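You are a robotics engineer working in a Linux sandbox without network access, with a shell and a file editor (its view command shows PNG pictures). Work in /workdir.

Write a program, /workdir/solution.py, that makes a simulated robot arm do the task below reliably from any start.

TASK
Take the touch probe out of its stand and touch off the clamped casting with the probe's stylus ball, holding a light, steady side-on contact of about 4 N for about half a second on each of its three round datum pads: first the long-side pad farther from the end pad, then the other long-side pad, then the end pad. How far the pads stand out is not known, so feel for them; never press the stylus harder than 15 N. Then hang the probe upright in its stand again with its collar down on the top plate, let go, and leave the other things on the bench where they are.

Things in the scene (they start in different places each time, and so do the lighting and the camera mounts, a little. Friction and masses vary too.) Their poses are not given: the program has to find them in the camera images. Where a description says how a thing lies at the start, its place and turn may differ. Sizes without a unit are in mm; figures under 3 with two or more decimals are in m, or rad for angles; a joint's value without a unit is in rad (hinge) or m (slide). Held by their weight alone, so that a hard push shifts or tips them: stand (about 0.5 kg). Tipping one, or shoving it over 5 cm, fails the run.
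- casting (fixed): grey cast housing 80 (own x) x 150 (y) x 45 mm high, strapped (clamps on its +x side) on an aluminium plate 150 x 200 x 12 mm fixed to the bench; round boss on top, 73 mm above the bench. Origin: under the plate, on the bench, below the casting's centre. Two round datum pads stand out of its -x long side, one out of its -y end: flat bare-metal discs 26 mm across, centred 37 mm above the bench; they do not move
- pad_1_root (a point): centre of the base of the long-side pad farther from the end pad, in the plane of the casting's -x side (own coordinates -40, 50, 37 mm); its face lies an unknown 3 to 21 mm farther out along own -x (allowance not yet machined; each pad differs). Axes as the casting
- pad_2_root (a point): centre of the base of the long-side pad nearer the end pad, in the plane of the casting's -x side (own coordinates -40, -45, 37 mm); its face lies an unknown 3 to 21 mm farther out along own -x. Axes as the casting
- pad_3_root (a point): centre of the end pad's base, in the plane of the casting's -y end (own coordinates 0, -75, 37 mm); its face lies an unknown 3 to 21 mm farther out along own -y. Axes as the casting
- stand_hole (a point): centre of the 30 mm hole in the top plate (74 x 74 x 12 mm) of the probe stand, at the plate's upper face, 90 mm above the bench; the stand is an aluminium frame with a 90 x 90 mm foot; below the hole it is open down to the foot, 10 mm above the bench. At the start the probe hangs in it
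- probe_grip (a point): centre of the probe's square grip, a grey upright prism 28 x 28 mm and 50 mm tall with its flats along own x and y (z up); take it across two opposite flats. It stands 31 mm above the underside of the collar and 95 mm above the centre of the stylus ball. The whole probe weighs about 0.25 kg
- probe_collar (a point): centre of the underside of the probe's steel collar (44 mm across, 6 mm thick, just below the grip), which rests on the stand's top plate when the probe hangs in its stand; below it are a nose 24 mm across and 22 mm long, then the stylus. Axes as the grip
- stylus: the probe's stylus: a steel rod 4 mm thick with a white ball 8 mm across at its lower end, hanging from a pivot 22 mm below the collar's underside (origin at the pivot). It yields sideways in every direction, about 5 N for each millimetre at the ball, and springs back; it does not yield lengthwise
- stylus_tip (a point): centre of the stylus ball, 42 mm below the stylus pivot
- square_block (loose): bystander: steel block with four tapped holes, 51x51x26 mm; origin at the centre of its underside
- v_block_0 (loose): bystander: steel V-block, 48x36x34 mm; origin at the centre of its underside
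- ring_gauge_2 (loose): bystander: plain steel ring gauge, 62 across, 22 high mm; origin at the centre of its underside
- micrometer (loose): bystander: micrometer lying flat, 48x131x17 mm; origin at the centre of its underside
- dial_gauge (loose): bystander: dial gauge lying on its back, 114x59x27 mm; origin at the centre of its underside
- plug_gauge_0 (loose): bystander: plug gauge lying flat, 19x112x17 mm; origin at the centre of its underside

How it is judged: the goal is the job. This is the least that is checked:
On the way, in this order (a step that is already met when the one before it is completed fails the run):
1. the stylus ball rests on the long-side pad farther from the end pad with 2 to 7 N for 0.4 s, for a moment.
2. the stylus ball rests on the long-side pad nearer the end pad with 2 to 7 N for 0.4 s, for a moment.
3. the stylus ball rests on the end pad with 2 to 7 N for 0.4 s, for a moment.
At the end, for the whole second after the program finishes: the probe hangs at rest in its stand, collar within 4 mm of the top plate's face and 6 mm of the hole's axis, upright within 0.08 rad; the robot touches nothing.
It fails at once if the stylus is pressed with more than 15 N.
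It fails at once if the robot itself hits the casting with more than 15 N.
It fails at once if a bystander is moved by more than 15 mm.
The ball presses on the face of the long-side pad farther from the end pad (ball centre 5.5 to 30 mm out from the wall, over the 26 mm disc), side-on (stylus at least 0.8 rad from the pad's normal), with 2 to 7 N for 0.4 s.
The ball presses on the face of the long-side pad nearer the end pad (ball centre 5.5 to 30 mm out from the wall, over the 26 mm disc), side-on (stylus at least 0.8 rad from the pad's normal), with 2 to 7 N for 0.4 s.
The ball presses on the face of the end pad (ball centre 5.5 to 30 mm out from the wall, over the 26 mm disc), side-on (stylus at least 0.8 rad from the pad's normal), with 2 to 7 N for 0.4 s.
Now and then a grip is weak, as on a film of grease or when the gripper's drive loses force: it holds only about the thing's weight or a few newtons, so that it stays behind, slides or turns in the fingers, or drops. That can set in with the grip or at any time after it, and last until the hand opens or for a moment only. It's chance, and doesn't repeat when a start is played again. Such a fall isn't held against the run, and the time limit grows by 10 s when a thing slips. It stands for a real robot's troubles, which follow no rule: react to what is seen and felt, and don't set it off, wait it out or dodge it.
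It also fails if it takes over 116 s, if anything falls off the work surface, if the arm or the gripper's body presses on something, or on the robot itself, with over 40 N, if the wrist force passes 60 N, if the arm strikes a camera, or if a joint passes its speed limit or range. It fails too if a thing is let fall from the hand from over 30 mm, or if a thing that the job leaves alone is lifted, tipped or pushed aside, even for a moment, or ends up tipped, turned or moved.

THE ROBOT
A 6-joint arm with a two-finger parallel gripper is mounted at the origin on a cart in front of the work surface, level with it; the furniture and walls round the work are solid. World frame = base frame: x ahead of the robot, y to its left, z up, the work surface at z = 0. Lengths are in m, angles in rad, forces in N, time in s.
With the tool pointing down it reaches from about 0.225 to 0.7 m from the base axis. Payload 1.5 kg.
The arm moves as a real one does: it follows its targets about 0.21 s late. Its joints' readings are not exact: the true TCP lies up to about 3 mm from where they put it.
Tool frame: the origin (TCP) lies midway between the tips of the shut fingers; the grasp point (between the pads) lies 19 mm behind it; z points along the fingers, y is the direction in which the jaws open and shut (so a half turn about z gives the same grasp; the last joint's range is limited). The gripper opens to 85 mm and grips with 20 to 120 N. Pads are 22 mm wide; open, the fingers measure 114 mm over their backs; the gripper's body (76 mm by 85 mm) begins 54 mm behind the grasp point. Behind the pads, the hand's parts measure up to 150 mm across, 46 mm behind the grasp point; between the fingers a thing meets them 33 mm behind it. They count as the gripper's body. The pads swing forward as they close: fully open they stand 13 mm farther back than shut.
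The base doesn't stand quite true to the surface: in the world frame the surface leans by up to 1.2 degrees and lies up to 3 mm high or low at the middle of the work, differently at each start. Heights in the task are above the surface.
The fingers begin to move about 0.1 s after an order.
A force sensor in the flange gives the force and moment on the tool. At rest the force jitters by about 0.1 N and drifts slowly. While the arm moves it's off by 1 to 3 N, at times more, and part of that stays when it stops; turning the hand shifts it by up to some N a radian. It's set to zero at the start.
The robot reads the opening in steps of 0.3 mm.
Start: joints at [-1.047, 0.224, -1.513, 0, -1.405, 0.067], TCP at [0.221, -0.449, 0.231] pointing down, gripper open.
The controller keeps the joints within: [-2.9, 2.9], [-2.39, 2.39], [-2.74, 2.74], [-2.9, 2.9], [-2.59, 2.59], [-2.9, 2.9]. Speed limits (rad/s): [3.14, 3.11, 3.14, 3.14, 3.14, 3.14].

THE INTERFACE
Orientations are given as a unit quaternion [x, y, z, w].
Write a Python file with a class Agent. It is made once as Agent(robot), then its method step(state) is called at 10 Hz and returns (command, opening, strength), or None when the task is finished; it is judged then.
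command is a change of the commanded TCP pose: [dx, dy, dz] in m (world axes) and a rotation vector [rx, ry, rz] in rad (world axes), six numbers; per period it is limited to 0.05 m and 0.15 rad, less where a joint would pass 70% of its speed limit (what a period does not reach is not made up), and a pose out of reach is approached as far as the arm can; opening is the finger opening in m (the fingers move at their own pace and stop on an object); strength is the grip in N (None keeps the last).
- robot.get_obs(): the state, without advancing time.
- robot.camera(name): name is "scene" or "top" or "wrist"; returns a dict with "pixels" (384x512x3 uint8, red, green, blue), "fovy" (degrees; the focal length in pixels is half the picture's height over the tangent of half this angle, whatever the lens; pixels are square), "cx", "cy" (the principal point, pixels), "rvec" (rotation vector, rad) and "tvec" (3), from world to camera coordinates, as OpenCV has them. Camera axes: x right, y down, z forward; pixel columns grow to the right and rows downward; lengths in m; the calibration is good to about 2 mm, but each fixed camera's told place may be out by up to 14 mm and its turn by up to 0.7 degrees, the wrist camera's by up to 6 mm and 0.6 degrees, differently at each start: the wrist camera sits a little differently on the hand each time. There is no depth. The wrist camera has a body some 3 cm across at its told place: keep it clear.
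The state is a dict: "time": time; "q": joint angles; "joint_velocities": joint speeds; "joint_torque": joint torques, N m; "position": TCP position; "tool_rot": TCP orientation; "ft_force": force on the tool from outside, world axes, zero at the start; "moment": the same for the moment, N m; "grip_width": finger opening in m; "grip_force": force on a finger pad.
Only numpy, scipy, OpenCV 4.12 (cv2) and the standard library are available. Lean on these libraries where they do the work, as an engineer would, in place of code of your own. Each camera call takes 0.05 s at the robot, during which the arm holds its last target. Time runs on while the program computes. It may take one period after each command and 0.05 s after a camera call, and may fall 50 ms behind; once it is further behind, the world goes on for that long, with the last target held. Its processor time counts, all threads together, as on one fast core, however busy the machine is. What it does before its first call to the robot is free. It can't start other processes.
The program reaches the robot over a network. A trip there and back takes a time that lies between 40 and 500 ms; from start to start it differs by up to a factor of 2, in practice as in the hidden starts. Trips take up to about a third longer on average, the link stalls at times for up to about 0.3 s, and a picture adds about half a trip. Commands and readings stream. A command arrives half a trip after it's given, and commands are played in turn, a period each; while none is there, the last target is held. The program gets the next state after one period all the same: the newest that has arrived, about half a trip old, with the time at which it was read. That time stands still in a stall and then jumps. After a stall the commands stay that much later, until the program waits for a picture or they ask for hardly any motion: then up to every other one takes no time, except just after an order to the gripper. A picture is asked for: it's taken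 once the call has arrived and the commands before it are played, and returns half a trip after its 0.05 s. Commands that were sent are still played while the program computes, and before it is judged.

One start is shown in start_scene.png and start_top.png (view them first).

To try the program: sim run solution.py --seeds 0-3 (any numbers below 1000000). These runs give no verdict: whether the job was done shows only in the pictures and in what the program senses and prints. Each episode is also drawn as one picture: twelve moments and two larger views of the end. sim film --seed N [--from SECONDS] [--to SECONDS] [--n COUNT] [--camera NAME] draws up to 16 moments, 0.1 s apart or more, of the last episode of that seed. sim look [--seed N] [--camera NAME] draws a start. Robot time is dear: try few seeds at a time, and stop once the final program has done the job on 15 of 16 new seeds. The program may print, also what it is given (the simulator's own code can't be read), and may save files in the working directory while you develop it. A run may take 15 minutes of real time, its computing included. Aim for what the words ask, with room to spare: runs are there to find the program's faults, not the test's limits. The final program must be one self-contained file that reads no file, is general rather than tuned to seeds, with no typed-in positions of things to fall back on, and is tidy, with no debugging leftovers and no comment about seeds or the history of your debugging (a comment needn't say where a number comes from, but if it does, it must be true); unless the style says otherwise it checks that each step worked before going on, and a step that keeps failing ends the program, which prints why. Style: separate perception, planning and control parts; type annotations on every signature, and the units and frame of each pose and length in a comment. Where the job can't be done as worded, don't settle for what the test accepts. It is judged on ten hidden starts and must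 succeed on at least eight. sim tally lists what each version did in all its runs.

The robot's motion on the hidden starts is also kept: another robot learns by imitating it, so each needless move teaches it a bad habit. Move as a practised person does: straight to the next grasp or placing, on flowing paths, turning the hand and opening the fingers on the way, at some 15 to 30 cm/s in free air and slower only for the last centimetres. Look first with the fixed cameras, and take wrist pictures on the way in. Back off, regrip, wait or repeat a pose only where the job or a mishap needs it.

View /workdir/start_scene.png

View /workdir/start_top.png

```bash
cd /workdir; ls -la; sim --help; sim run --help; sim look --help; sim film --help; python3 -V; nproc
```

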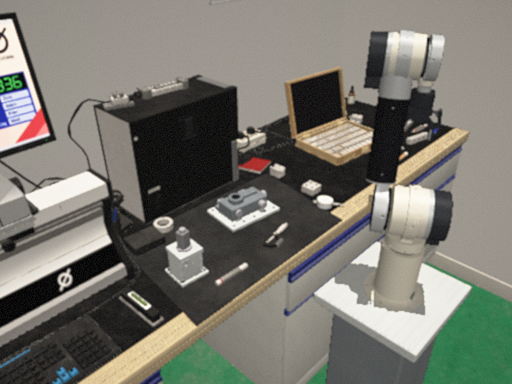

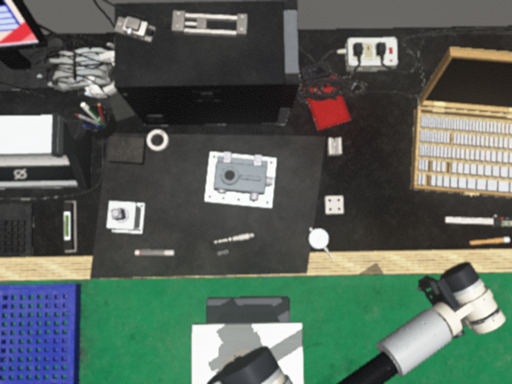

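```text
total 652
drwxr-xr-x  3 agent agent   4096 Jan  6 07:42 .
drwxr-xr-x 23 root  root    4096 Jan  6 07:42 ..
drwxr-xr-x  2 agent agent   4096 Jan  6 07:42 pics
-rw-r--r--  1 agent agent 349165 Jan  1  1970 start_scene.png
-rw-r--r--  1 agent agent 302046 Jan  1  1970 start_top.png
usage: sim [-h] {run,look,film,tally} ...

positional arguments:
  {run,look,film,tally}

options:
  -h, --help            show this help message and exit
usage: sim run [-h] [--seeds SEEDS] [--film] program

positional arguments:
  program

options:
  -h, --help     show this help message and exit
  --seeds SEEDS
  --film
usage: sim look [-h] [--seed SEED] [--camera CAMERA]

options:
  -h, --help       show this help message and exit
  --seed SEED
  --camera CAMERA
usage: sim film [-h] [--seed SEED] [--from START] [--to STOP] [--n N]
                [--camera CAMERA]

options:
  -h, --help       show this help message and exit
  --seed SEED
  --from START
  --to STOP
  --n N
  --camera CAMERA
Python 3.13.15
4
```

```bash
cd /workdir; sim look --seed 1; sim look --seed 2 --camera top; sim look --seed 2 --camera wrist; ls -la pics; sim tally; python3 -c "import scipy,cv2,numpy;print(scipy.__version__,cv2.__version__,numpy.__version__)"; pip list 2>/dev/null
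```

```text
picture: /workdir/pics/look_1.png
picture: /workdir/pics/look_2.png
picture: /workdir/pics/look_3.png
total 976
drwxr-xr-x 2 agent agent   4096 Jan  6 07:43 .
drwxr-xr-x 3 agent agent   4096 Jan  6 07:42 ..
-rw-r--r-- 1 agent agent 346189 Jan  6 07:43 look_1.png
-rw-r--r-- 1 agent agent 313049 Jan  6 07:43 look_2.png
-rw-r--r-- 1 agent agent 324918 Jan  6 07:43 look_3.png
no runs yet
1.16.1 4.12.0 2.3.5
```

View /workdir/pics/look_1.png

View /workdir/pics/look_2.png

View /workdir/pics/look_3.png

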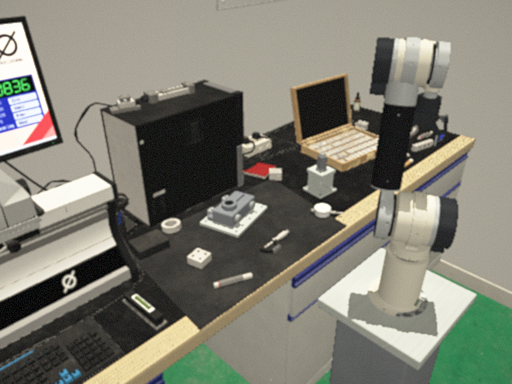

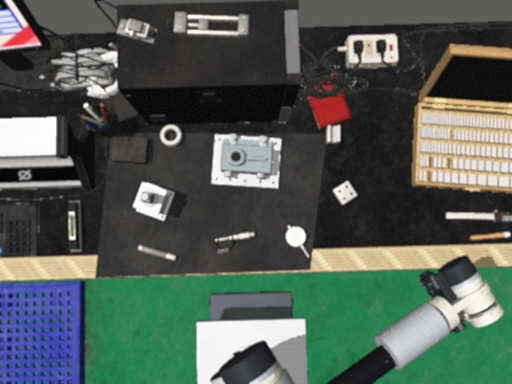

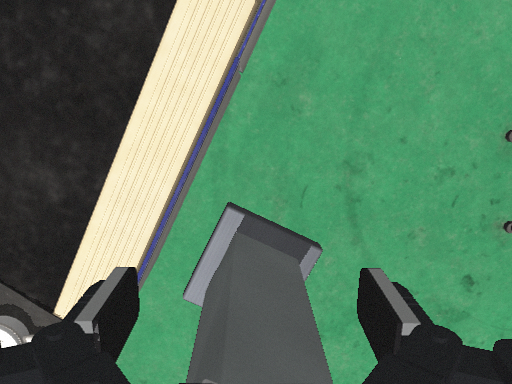

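```bash
cd /workdir; mkdir -p dev data; cat > dev/cap.py <<'E'
import pickle,time,os,numpy as np
class Agent:
    def __init__(s,robot):
        s.r=robot
    def step(s,st):
        d={'st':st}
        for n in('top','scene','wrist'):
            d[n]=s.r.camera(n)
            print(n,{k:v for k,v in d[n].items() if k!='pixels'}, s.r.get_obs()['time'])
        print(st)
        i=0
        while os.path.exists(f'/workdir/data/cap{i}.pkl'): i+=1
        pickle.dump(d,open(f'/workdir/data/cap{i}.pkl','wb'))
        print('saved',i)
        return None
E
time sim run dev/cap.py --seeds 0-7; ls data
```

```text
seed 0: ran (2.28 s)
  peaks (forces smoothed over 0.04 s; joint_speed as a share of its limit): {'wrist_N': 0.01, 'joint_speed': 0.0}
  printed:
    top {'fovy': 41.21429775667857, 'cx': 248.5174039497957, 'cy': 196.6818150503791, 'rvec': array([ 2.1596654 , -2.16734208,  0.10159459]), 'tvec': array([0.01072322, 0.53368486, 1.45853886])} 0.225
    scene {'fovy': 45.48715565666149, 'cx': 255.95583645797996, 'cy': 196.88664758181324, 'rvec': array([ 0.87276851, -2.29804302,  1.25815606]), 'tvec': array([0.33930729, 0.25014604, 1.24383597])} 0.55
    wrist {'fovy': 54.1870551747835, 'cx': 249.26675972415683, 'cy': 195.36649698239458, 'rvec': array([-0.68974218,  2.969237  ,  0.42298188]), 'tvec': array([-0.00126509,  0.44406925,  0.51694737])} 0.8583
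    {'time': 0.0, 'q': array([-1.04739950e+00,  2.24352771e-01, -1.51386487e+00,  1.16316106e-04,
           -1.40460344e+00,  6.65842654e-02]), 'joint_velocities': array([ 8.71206385e-05, -3.87243526e-04, -8.38817827e-04, -1.07004762e-04,
           -1.05148686e-03, -2.58944071e-04]), 'joint_torque': array([-1.16108942e-01, -2.50067511e+01,  1.70454281e+01, -5.92278667e-01,
            1.73084730e-02,  3.25006429e-03]), 'position': array([ 0.220413  , -0.44849716,  0.23072207]), 'tool_rot': array([ 8.48843881e-01, -5.28643250e-01, -5.14813356e-04, -3.39878159e-04]), 'ft_force': array([0., 0., 0.]), 'moment': array([-5.06505935e-05, -7.12670032e-04,  4.31101514e-04]), 'grip_force': 0.0, 'grip_width': 0.085362}
    saved 3
seed 1: ran (2.31 s)
  peaks (forces smoothed over 0.04 s; joint_speed as a share of its limit): {'wrist_N': 0.02, 'joint_speed': 0.0}
  printed:
    top {'fovy': 41.21429775667857, 'cx': 248.5174039497957, 'cy': 196.6818150503791, 'rvec': array([ 2.16794318, -2.20943603,  0.07266864]), 'tvec': array([0.01193938, 0.49040809, 1.46547297])} 0.2333
    scene {'fovy': 45.48715565666149, 'cx': 255.95583645797996, 'cy': 196.88664758181324, 'rvec': array([ 0.94333212, -2.27599844,  1.27038649]), 'tvec': array([0.39067396, 0.2670265 , 1.23462493])} 0.5083
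    wrist {'fovy': 54.1870551747835, 'cx': 249.26675972415683, 'cy': 195.36649698239458, 'rvec': array([-0.6897115 ,  2.96923953,  0.42297858]), 'tvec': array([-0.00126472,  0.44407006,  0.51694955])} 0.9083
    {'time': 0.0, 'q': array([-1.04741265e+00,  2.24360679e-01, -1.51387462e+00,  1.01384820e-04,
           -1.40460080e+00,  6.66036791e-02]), 'joint_velocities': array([-1.27247321e-04,  1.29674848e-05, -1.12601237e-03, -1.60592797e-04,
            1.20831404e-03,  9.20130979e-04]), 'joint_torque': array([ 2.64432179e-01, -2.50801486e+01,  1.70346558e+01, -5.51150267e-01,
            2.23551317e-02,  7.51234545e-03]), 'position': array([ 0.22040166, -0.44849972,  0.23071471]), 'tool_rot': array([ 8.48835924e-01, -5.28656018e-01, -5.24907080e-04, -3.36919387e-04]), 'ft_force': array([0., 0., 0.]), 'moment': array([0.00826025, 0.00550652, 0.00311255]), 'grip_force': 0.0, 'grip_width': 0.085362}
    saved 1
seed 2: ran (2.18 s)
  peaks (forces smoothed over 0.04 s; joint_speed as a share of its limit): {'wrist_N': 0.02, 'joint_speed': 0.0}
  printed:
    top {'fovy': 41.21429775667857, 'cx': 248.5174039497957, 'cy': 196.6818150503791, 'rvec': array([ 2.12163257, -2.19001542,  0.09515752]), 'tvec': array([0.01541383, 0.52070142, 1.48132065])} 0.25
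    scene {'fovy': 45.48715565666149, 'cx': 255.95583645797996, 'cy': 196.88664758181324, 'rvec': array([ 0.91971303, -2.27984279,  1.25596029]), 'tvec': array([0.34945766, 0.25049688, 1.24454229])} 0.525
    wrist {'fovy': 54.1870551747835, 'cx': 249.26675972415683, 'cy': 195.36649698239458, 'rvec': array([-0.68974957,  2.96923609,  0.42298287]), 'tvec': array([-0.00125194,  0.44406347,  0.51695058])} 0.7667
    {'time': 0.0, 'q': array([-1.04737755e+00,  2.24359452e-01, -1.51387064e+00,  1.17515253e-04,
           -1.40460948e+00,  6.66094808e-02]), 'joint_velocities': array([-0.00028062, -0.00034318,  0.00058676,  0.0002489 ,  0.0001226 ,
           -0.00064331]), 'joint_torque': array([-2.04786077e-01, -2.50121951e+01,  1.27280743e+01, -6.01786008e-01,
            1.89069560e-02, -5.79957736e-03]), 'position': array([ 0.22042103, -0.44848845,  0.23071627]), 'tool_rot': array([ 8.48842959e-01, -5.28644719e-01, -5.22695351e-04, -3.44739994e-04]), 'ft_force': array([0., 0., 0.]), 'moment': array([-0.0001268 ,  0.00120003,  0.00090494]), 'grip_force': 0.0, 'grip_width': 0.085362}
    saved 0
seed 3: ran (2.13 s)
  peaks (forces smoothed over 0.04 s; joint_speed as a share of its limit): {'wrist_N': 0.02, 'joint_speed': 0.0}
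  printed:
    top {'fovy': 41.21429775667857, 'cx': 248.5174039497957, 'cy': 196.6818150503791, 'rvec': array([ 2.15026091, -2.17705656,  0.11303414]), 'tvec': array([-0.00501725,  0.50908999,  1.47152959])} 0.2
    scene {'fovy': 45.48715565666149, 'cx': 255.95583645797996, 'cy': 196.88664758181324, 'rvec': array([ 0.94278866, -2.24498051,  1.29237392]), 'tvec': array([0.36399965, 0.27212629, 1.23814226])} 0.45
    wrist {'fovy': 54.1870551747835, 'cx': 249.26675972415683, 'cy': 195.36649698239458, 'rvec': array([-0.68976037,  2.96923666,  0.42298233]), 'tvec': array([-0.00125809,  0.44407241,  0.51694655])} 0.7583
    {'time': 0.0, 'q': array([-1.04737771e+00,  2.24366605e-01, -1.51387387e+00,  1.20189515e-04,
           -1.40458642e+00,  6.65998902e-02]), 'joint_velocities': array([-0.00022471,  0.00043703,  0.00026585,  0.00050219, -0.00043296,
           -0.00015467]), 'joint_torque': array([-3.51797653e-01, -1.83987776e+01,  1.69549928e+01, -6.11043440e-01,
           -6.59338595e-03, -1.20589688e-03]), 'position': array([ 0.22042449, -0.44849297,  0.23071122]), 'tool_rot': array([ 8.48845338e-01, -5.28640906e-01, -5.16480663e-04, -3.42920027e-04]), 'ft_force': array([0., 0., 0.]), 'moment': array([-0.00650284,  0.00101852,  0.00495728]), 'grip_force': 0.0, 'grip_width': 0.085362}
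    saved 2
seed 4: ran (2.53 s)
  peaks (forces smoothed over 0.04 s; joint_speed as a share of its limit): {'wrist_N': 0.02, 'joint_speed': 0.0}
  printed:
    top {'fovy': 41.21429775667857, 'cx': 248.5174039497957, 'cy': 196.6818150503791, 'rvec': array([ 2.1360925 , -2.21808441,  0.11295494]), 'tvec': array([0.00950668, 0.52891201, 1.44653879])} 0.3083
    scene {'fovy': 45.48715565666149, 'cx': 255.95583645797996, 'cy': 196.88664758181324, 'rvec': array([ 0.95041811, -2.28941008,  1.28121878]), 'tvec': array([0.36621066, 0.2783491 , 1.26850173])} 0.7583
    wrist {'fovy': 54.1870551747835, 'cx': 249.26675972415683, 'cy': 195.36649698239458, 'rvec': array([-0.68971528,  2.9692396 ,  0.42297843]), 'tvec': array([-0.00126387,  0.44407253,  0.51694928])} 1.125
    {'time': 0.0, 'q': array([-1.04740871e+00,  2.24363544e-01, -1.51387079e+00,  1.13837338e-04,
           -1.40459744e+00,  6.65992709e-02]), 'joint_velocities': array([-1.19271114e-04,  2.56672797e-04,  4.29033898e-05, -3.23843876e-04,
           -6.44402612e-04,  2.84888001e-04]), 'joint_torque': array([ 2.21545198e-01, -2.52162247e+01,  1.70030827e+01, -5.54696503e-01,
           -3.13230639e-03, -4.40423689e-03]), 'position': array([ 0.22040786, -0.44849896,  0.23071432]), 'tool_rot': array([ 8.48837585e-01, -5.28653352e-01, -5.20102608e-04, -3.41314525e-04]), 'ft_force': array([0., 0., 0.]), 'moment': array([ 0.00115355, -0.00215753,  0.01009617]), 'grip_force': 0.0, 'grip_width': 0.085362}
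    saved 5
seed 5: ran (2.7 s)
  peaks (forces smoothed over 0.04 s; joint_speed as a share of its limit): {'wrist_N': 0.02, 'joint_speed': 0.0}
  printed:
    top {'fovy': 41.21429775667857, 'cx': 248.5174039497957, 'cy': 196.6818150503791, 'rvec': array([ 2.12843464, -2.18467942,  0.1063488 ]), 'tvec': array([0.00578306, 0.51918009, 1.46794137])} 0.4417
    scene {'fovy': 45.48715565666149, 'cx': 255.95583645797996, 'cy': 196.88664758181324, 'rvec': array([ 0.91481363, -2.25160175,  1.27773383]), 'tvec': array([0.39076439, 0.28579632, 1.23793667])} 0.8833
    wrist {'fovy': 54.1870551747835, 'cx': 249.26675972415683, 'cy': 195.36649698239458, 'rvec': array([-0.68974788,  2.96923594,  0.42298276]), 'tvec': array([-0.0012558 ,  0.44406252,  0.51694969])} 1.275
    {'time': 0.0, 'q': array([-1.04738542e+00,  2.24348986e-01, -1.51387580e+00,  1.04843479e-04,
           -1.40460039e+00,  6.65901006e-02]), 'joint_velocities': array([ 3.32583652e-04,  9.45436817e-04, -6.63222421e-04, -4.65131457e-04,
            1.95718247e-04, -8.02649391e-05]), 'joint_torque': array([-1.94126735e-01, -1.80094674e+01,  1.27377688e+01, -5.92012559e-01,
            1.91654664e-02,  3.77372098e-03]), 'position': array([ 0.2204148 , -0.4484932 ,  0.23071989]), 'tool_rot': array([ 8.48846563e-01, -5.28638942e-01, -5.19285389e-04, -3.35846364e-04]), 'ft_force': array([0., 0., 0.]), 'moment': array([-0.00971646, -0.00341739, -0.00082895]), 'grip_force': 0.0, 'grip_width': 0.085362}
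    saved 6
seed 6: ran (2.37 s)
  peaks (forces smoothed over 0.04 s; joint_speed as a share of its limit): {'wrist_N': 0.03, 'joint_speed': 0.0}
  printed:
    top {'fovy': 41.21429775667857, 'cx': 248.5174039497957, 'cy': 196.6818150503791, 'rvec': array([ 2.2044367 , -2.14594788,  0.09239263]), 'tvec': array([-0.03055495,  0.50752194,  1.49022688])} 0.2417
    scene {'fovy': 45.48715565666149, 'cx': 255.95583645797996, 'cy': 196.88664758181324, 'rvec': array([ 0.90490628, -2.28219434,  1.26885815]), 'tvec': array([0.39567192, 0.2868514 , 1.26070617])} 0.6167
    wrist {'fovy': 54.1870551747835, 'cx': 249.26675972415683, 'cy': 195.36649698239458, 'rvec': array([-0.68971838,  2.96923866,  0.42297928]), 'tvec': array([-0.00126453,  0.4440698 ,  0.51694969])} 0.95
    {'time': 0.0, 'q': array([-1.04741589e+00,  2.24350548e-01, -1.51387483e+00,  1.05658562e-04,
           -1.40461197e+00,  6.66083072e-02]), 'joint_velocities': array([-5.47972637e-04,  6.88640184e-04, -4.89609954e-04, -5.73106442e-04,
           -5.21780780e-05,  1.61574383e-04]), 'joint_torque': array([ 1.70365361e-01, -2.50205109e+01,  1.27270867e+01, -5.50428480e-01,
            2.64061134e-02,  3.58943881e-03]), 'position': array([ 0.22039972, -0.44849697,  0.23071949]), 'tool_rot': array([ 8.48833657e-01, -5.28659656e-01, -5.24465355e-04, -3.39071899e-04]), 'ft_force': array([0., 0., 0.]), 'moment': array([ 0.0012018 , -0.00650241,  0.00448365]), 'grip_force': 0.0, 'grip_width': 0.085362}
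    saved 4
seed 7: ran (2.17 s)
  peaks (forces smoothed over 0.04 s; joint_speed as a share of its limit): {'wrist_N': 0.01, 'joint_speed': 0.0}
  printed:
    top {'fovy': 41.21429775667857, 'cx': 248.5174039497957, 'cy': 196.6818150503791, 'rvec': array([ 2.15836874, -2.18437858,  0.12301741]), 'tvec': array([-0.02294601,  0.50899801,  1.44563295])} 0.2083
    scene {'fovy': 45.48715565666149, 'cx': 255.95583645797996, 'cy': 196.88664758181324, 'rvec': array([ 0.89365065, -2.25259573,  1.27986205]), 'tvec': array([0.35150834, 0.27008307, 1.24124735])} 0.5
    wrist {'fovy': 54.1870551747835, 'cx': 249.26675972415683, 'cy': 195.36649698239458, 'rvec': array([-0.68975852,  2.96923549,  0.42298381]), 'tvec': array([-0.00125374,  0.44407262,  0.5169525 ])} 0.7833
    {'time': 0.0, 'q': array([-1.04738708e+00,  2.24360171e-01, -1.51387609e+00,  1.05167485e-04,
           -1.40459969e+00,  6.65924265e-02]), 'joint_velocities': array([-4.43381602e-04,  9.63092518e-05,  2.72258694e-05, -8.06614021e-05,
            9.84637193e-04, -4.42940273e-04]), 'joint_torque': array([-3.17382785e-01, -2.50328869e+01,  1.70335417e+01, -5.95553447e-01,
            1.09573677e-02, -1.12171460e-02]), 'position': array([ 0.22041401, -0.44849331,  0.23071418]), 'tool_rot': array([ 8.48845491e-01, -5.28640657e-01, -5.23960897e-04, -3.38523417e-04]), 'ft_force': array([0., 0., 0.]), 'moment': array([ 0.0076626 , -0.00267086, -0.00707491]), 'grip_force': 0.0, 'grip_width': 0.085362}
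    saved 7
8 run
cap0.pkl
cap1.pkl
cap2.pkl
cap3.pkl
cap4.pkl
cap5.pkl
cap6.pkl
cap7.pkl

real	0m15.514s
user	0m0.030s
sys	0m0.007s
```

```bash
cd /workdir; cat > dev/v1.py <<'E'
import pickle,numpy as np,cv2
from scipy.spatial.transform import Rotation as R
order=[3,1,0,2,5,6,4,7]
T=[];S=[]
for s,i in enumerate(order):
    d=pickle.load(open(f'data/cap{i}.pkl','rb')); pickle.dump(d,open(f'data/s{s}.pkl','wb'))
    T.append(cv2.resize(d['top']['pixels'][100:290,70:390,::-1],None,fx=2.5,fy=2.5,interpolation=cv2.INTER_CUBIC))
    S.append(cv2.resize(d['scene']['pixels'][130:320,100:420,::-1],None,fx=2.5,fy=2.5,interpolation=cv2.INTER_CUBIC))
    for n in('top','scene','wrist'):
        c=d[n];Rm=R.from_rotvec(c['rvec']).as_matrix();p=-Rm.T@c['tvec']
        if n=='wrist':
            Rt=R.from_quat(d['st']['tool_rot']).as_matrix()
            print(Rt.T@(p-d['st']['position']),'\n',Rt.T@Rm.T) if s==0 else 0
        else: print(n,p)
print(Rt)
for nm,L in(('T',T),('S',S)):
    cv2.imwrite(f'pics/{nm}.png',np.vstack([np.hstack(L[i:i+2]) for i in range(0,8,2)]))
E
python3 dev/v1.py; rm data/cap*
```

View /workdir/pics/T.png

View /workdir/pics/S.png

```text
top [ 0.3798926  -0.00549103  1.50596201]
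scene [-0.39517664  0.8913439   0.87987036]
[ 0.070873    0.00131268 -0.14171342] 
 [[-2.62319484e-04 -9.60548214e-01 -2.78113394e-01]
 [ 9.99999927e-01 -3.29678031e-04  1.95431723e-04]
 [-2.79409468e-04 -2.78113322e-01  9.60548230e-01]]
top [0.3939807  0.005237   1.49432442]
scene [-0.36146759  0.92275189  0.87527033]
top [ 0.35715609 -0.02897265  1.52881606]
scene [-0.40578192  0.89512911  0.87626466]
top [ 0.34666345 -0.01643354  1.51794318]
scene [-0.40771751  0.91573083  0.85717454]
top [0.39055141 0.00589375 1.48988174]
scene [-0.37438251  0.93225556  0.90078989]
top [ 0.35057884 -0.02669532  1.5168438 ]
scene [-0.38443944  0.91880562  0.8802648 ]
top [ 0.37602124 -0.02265506  1.52885024]
scene [-0.36302756  0.93255775  0.90926733]
top [ 0.35458535 -0.01591807  1.49113244]
scene [-0.41963813  0.90034166  0.86630635]
[[ 4.41077563e-01 -8.97468830e-01 -5.31609207e-04]
 [-8.97468120e-01 -4.41077883e-01  1.12868222e-03]
 [-1.24743817e-03 -2.07340864e-05 -9.99999222e-01]]
```

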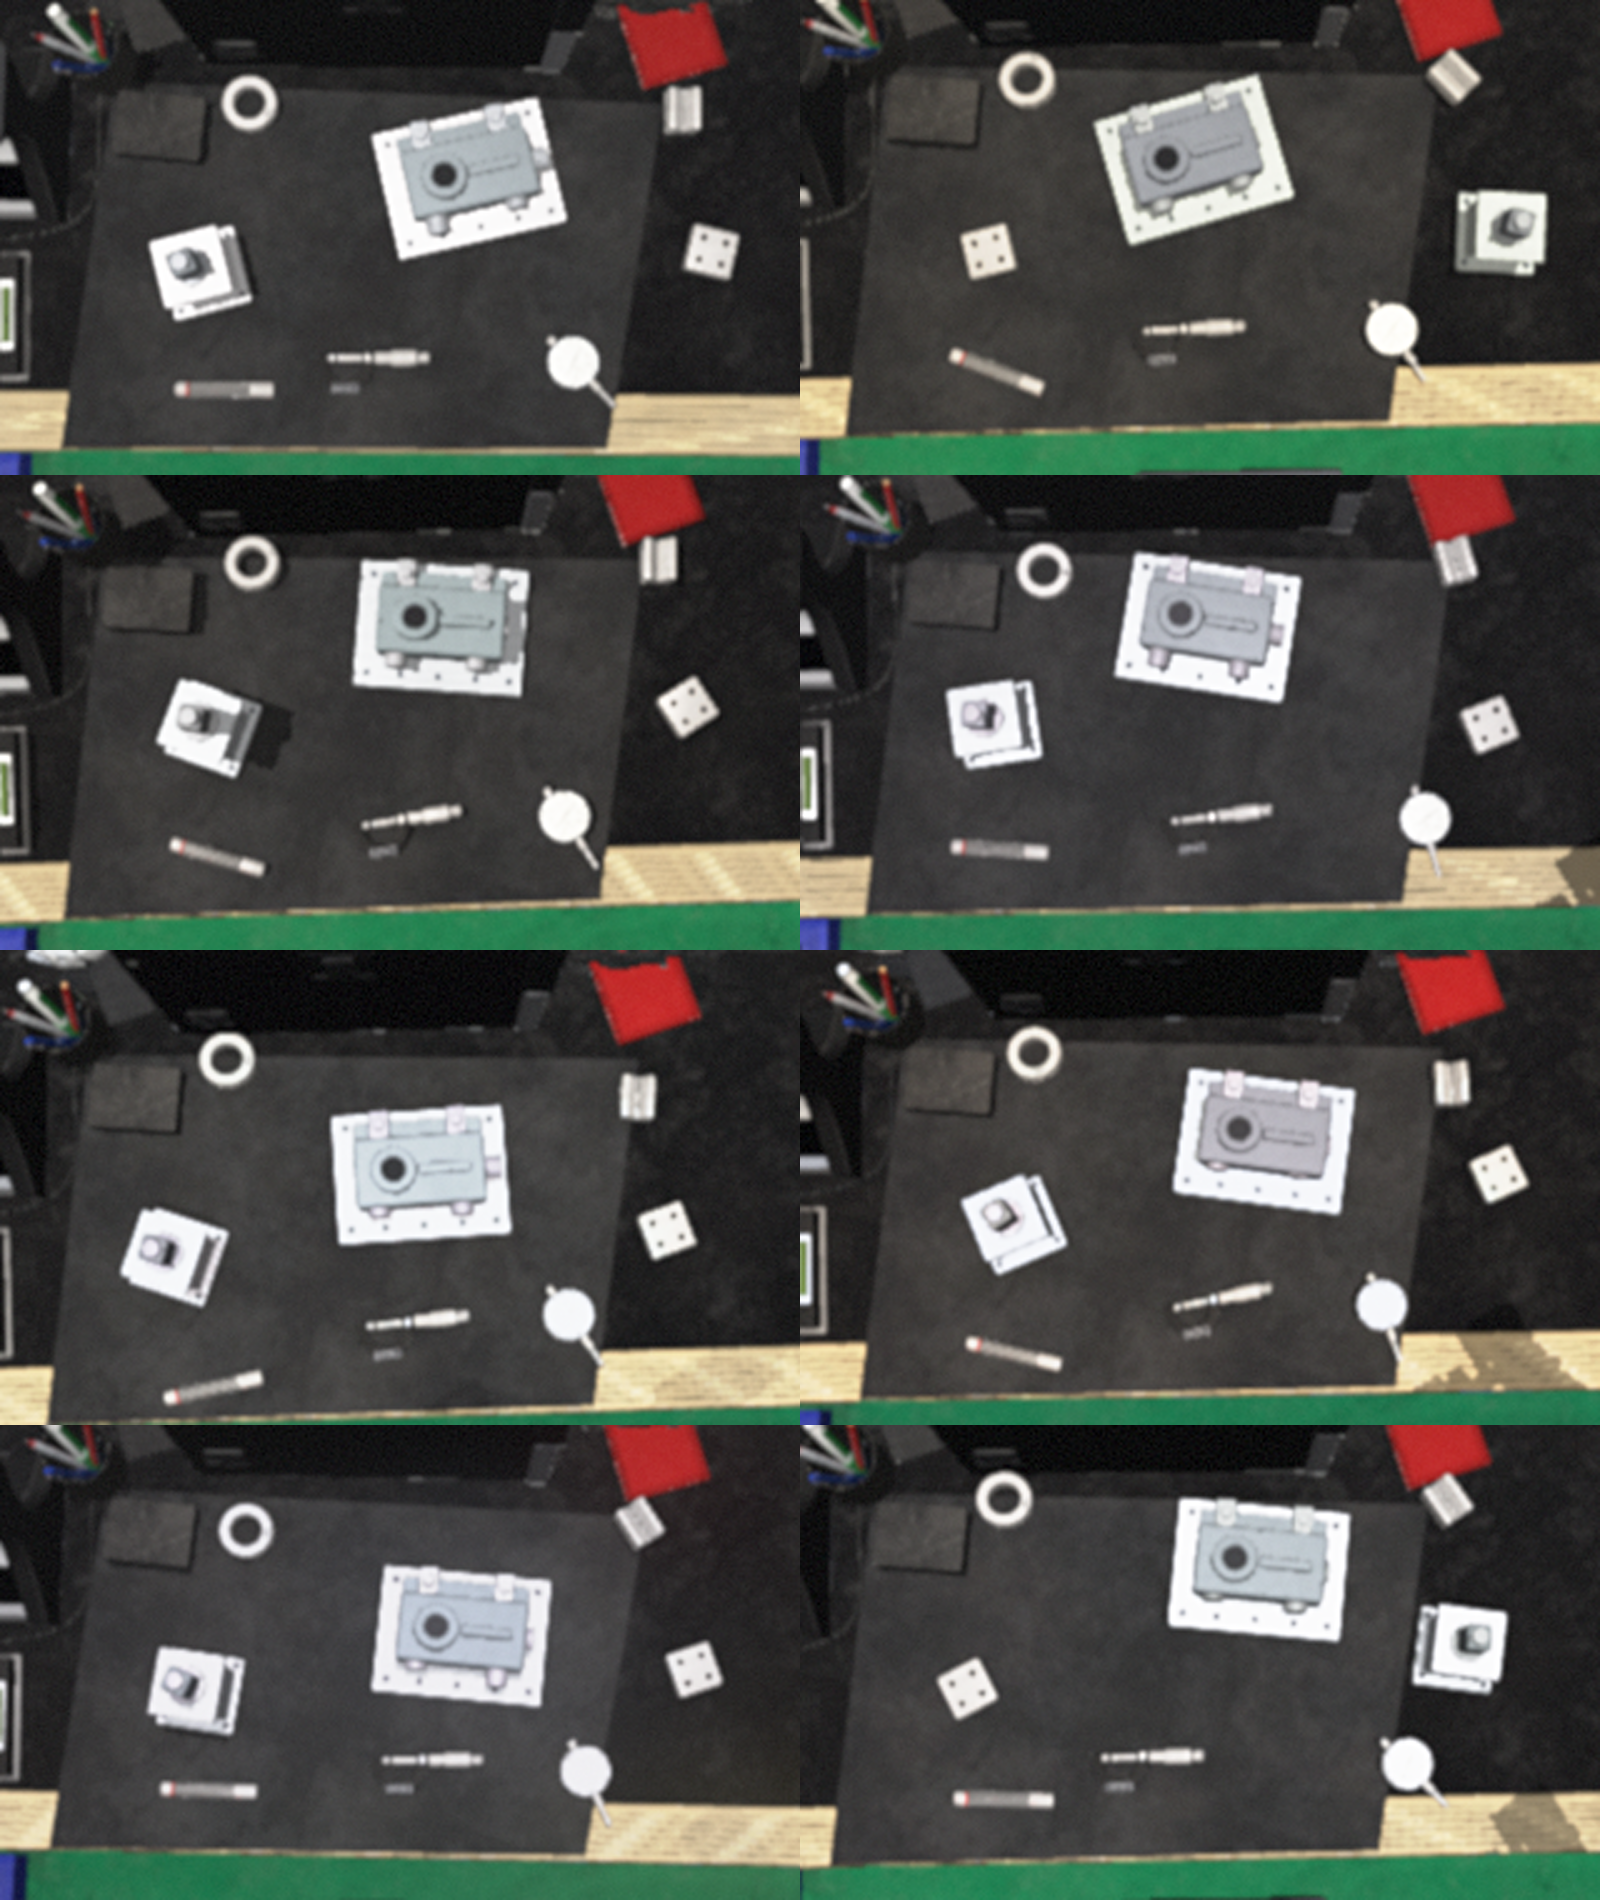

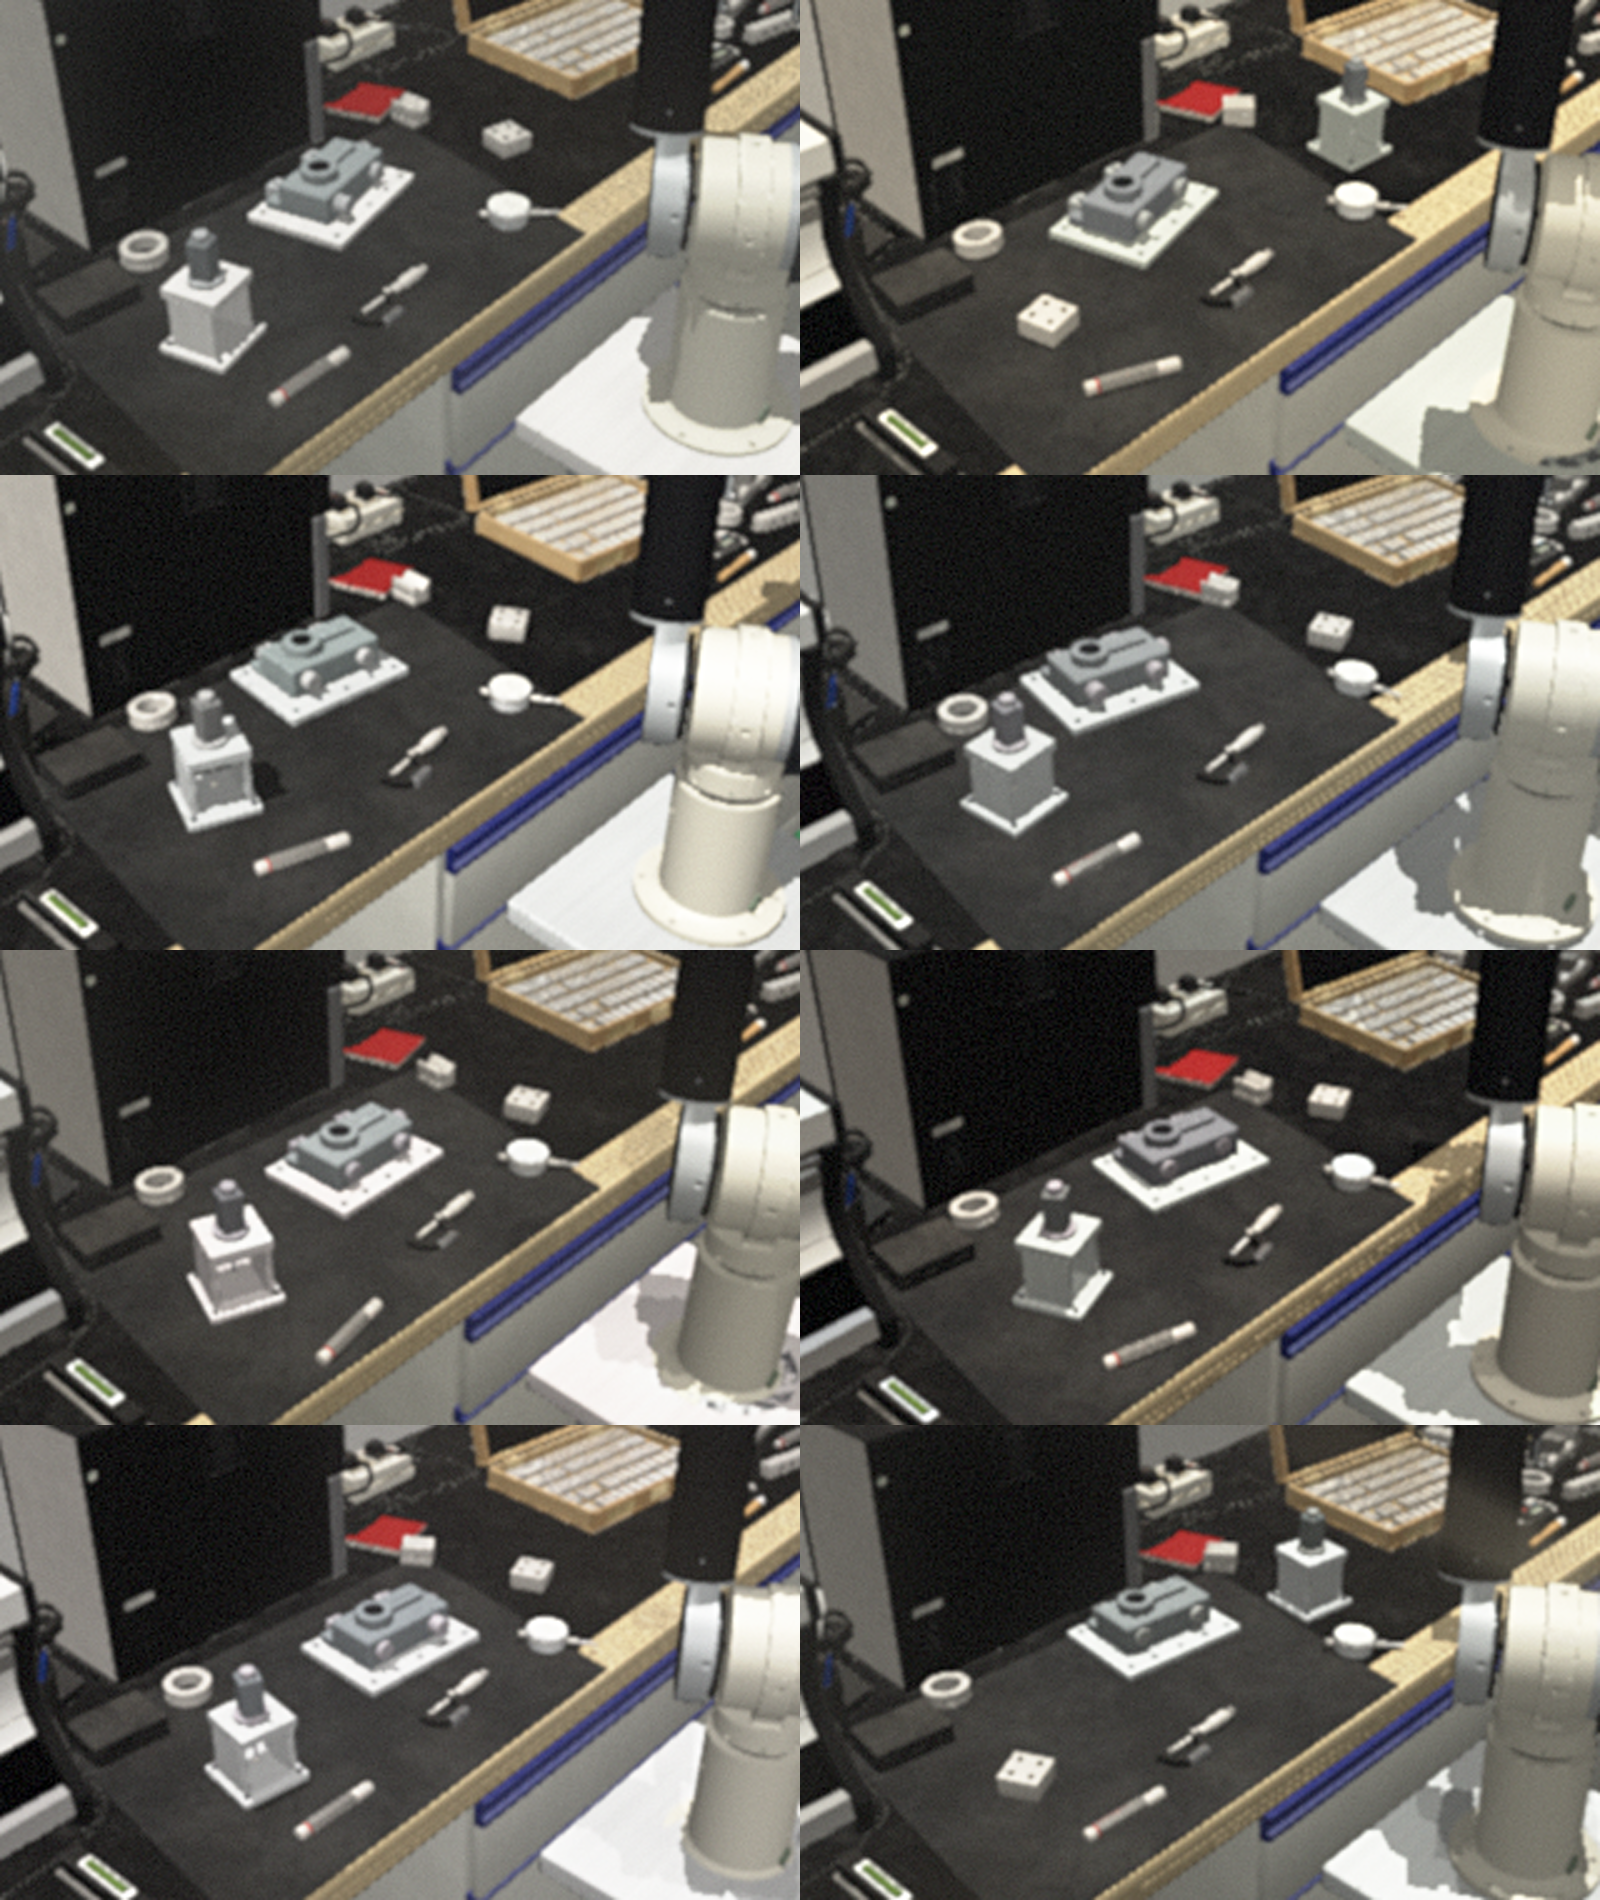

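```bash
cd /workdir; cat > dev/v2.py <<'E'
import pickle,numpy as np,cv2
from scipy.spatial.transform import Rotation as R
def K(c):
    f=192/np.tan(np.radians(c['fovy'])/2);return np.array([[f,0,c['cx']],[0,f,c['cy']],[0,0,1]])
def back(c,uv,z):
    Rm=R.from_rotvec(c['rvec']).as_matrix();p=-Rm.T@c['tvec'];d=Rm.T@np.linalg.solve(K(c),[*uv,1]);return p+d*(z-p[2])/d[2]
for s in range(8):
    c=pickle.load(open(f'data/s{s}.pkl','rb'))['top']
    g=c['pixels'].min(2);m=(g>110).astype(np.uint8)
    n,l,st,ce=cv2.connectedComponentsWithStats(m)
    for i in range(1,n):
        p=back(c,ce[i],0.03)
        if st[i,4]>500 and .3<p[0]<.7 and abs(p[1])<.45: print(s,st[i,4],p.round(3))
d=pickle.load(open('data/s0.pkl','rb'))
ims=[]
for n in('top','scene'):
    c=d[n];im=cv2.resize((255*(c['pixels'][:,:,::-1]/255.)**.5).astype(np.uint8),None,fx=2,fy=2)
    for x in(.6,.65,.7,.75):
      for z in (0,):
        P=np.array([[x,-.15,z],[x,.4,z]]);u=cv2.projectPoints(P,c['rvec'],c['tvec'],K(c),None)[0][:,0]*2
        cv2.line(im,tuple(u[0].astype(int)),tuple(u[1].astype(int)),(0,0,255))
    ims.append(im)
cv2.imwrite('pics/a.png',np.vstack(ims))
E
python3 dev/v2.py
```

View /workdir/pics/a.png

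```text
0 3535 [ 0.61  -0.017  0.03 ]
0 1111 [0.501 0.297 0.03 ]
0 4561 [ 0.329 -0.413  0.03 ]
1 3503 [0.588 0.062 0.03 ]
1 982 [ 0.498 -0.293  0.03 ]
1 5226 [ 0.315 -0.42   0.03 ]
2 3334 [0.629 0.003 0.03 ]
2 962 [0.519 0.287 0.03 ]
2 4211 [ 0.33  -0.438  0.03 ]
3 3468 [0.617 0.033 0.03 ]
3 1059 [0.505 0.287 0.03 ]
3 1954 [ 0.33  -0.258  0.03 ]
4 3606 [0.551 0.019 0.03 ]
4 1096 [0.469 0.306 0.03 ]
4 5292 [ 0.31  -0.425  0.03 ]
5 3416 [ 0.58 -0.03  0.03]
5 1102 [0.491 0.267 0.03 ]
5 1124 [ 0.336 -0.174  0.03 ]
6 3502 [ 0.546 -0.034  0.03 ]
6 1031 [0.474 0.28  0.03 ]
7 3572 [ 0.623 -0.045  0.03 ]
7 1079 [ 0.528 -0.276  0.03 ]
7 4811 [ 0.333 -0.448  0.03 ]
```

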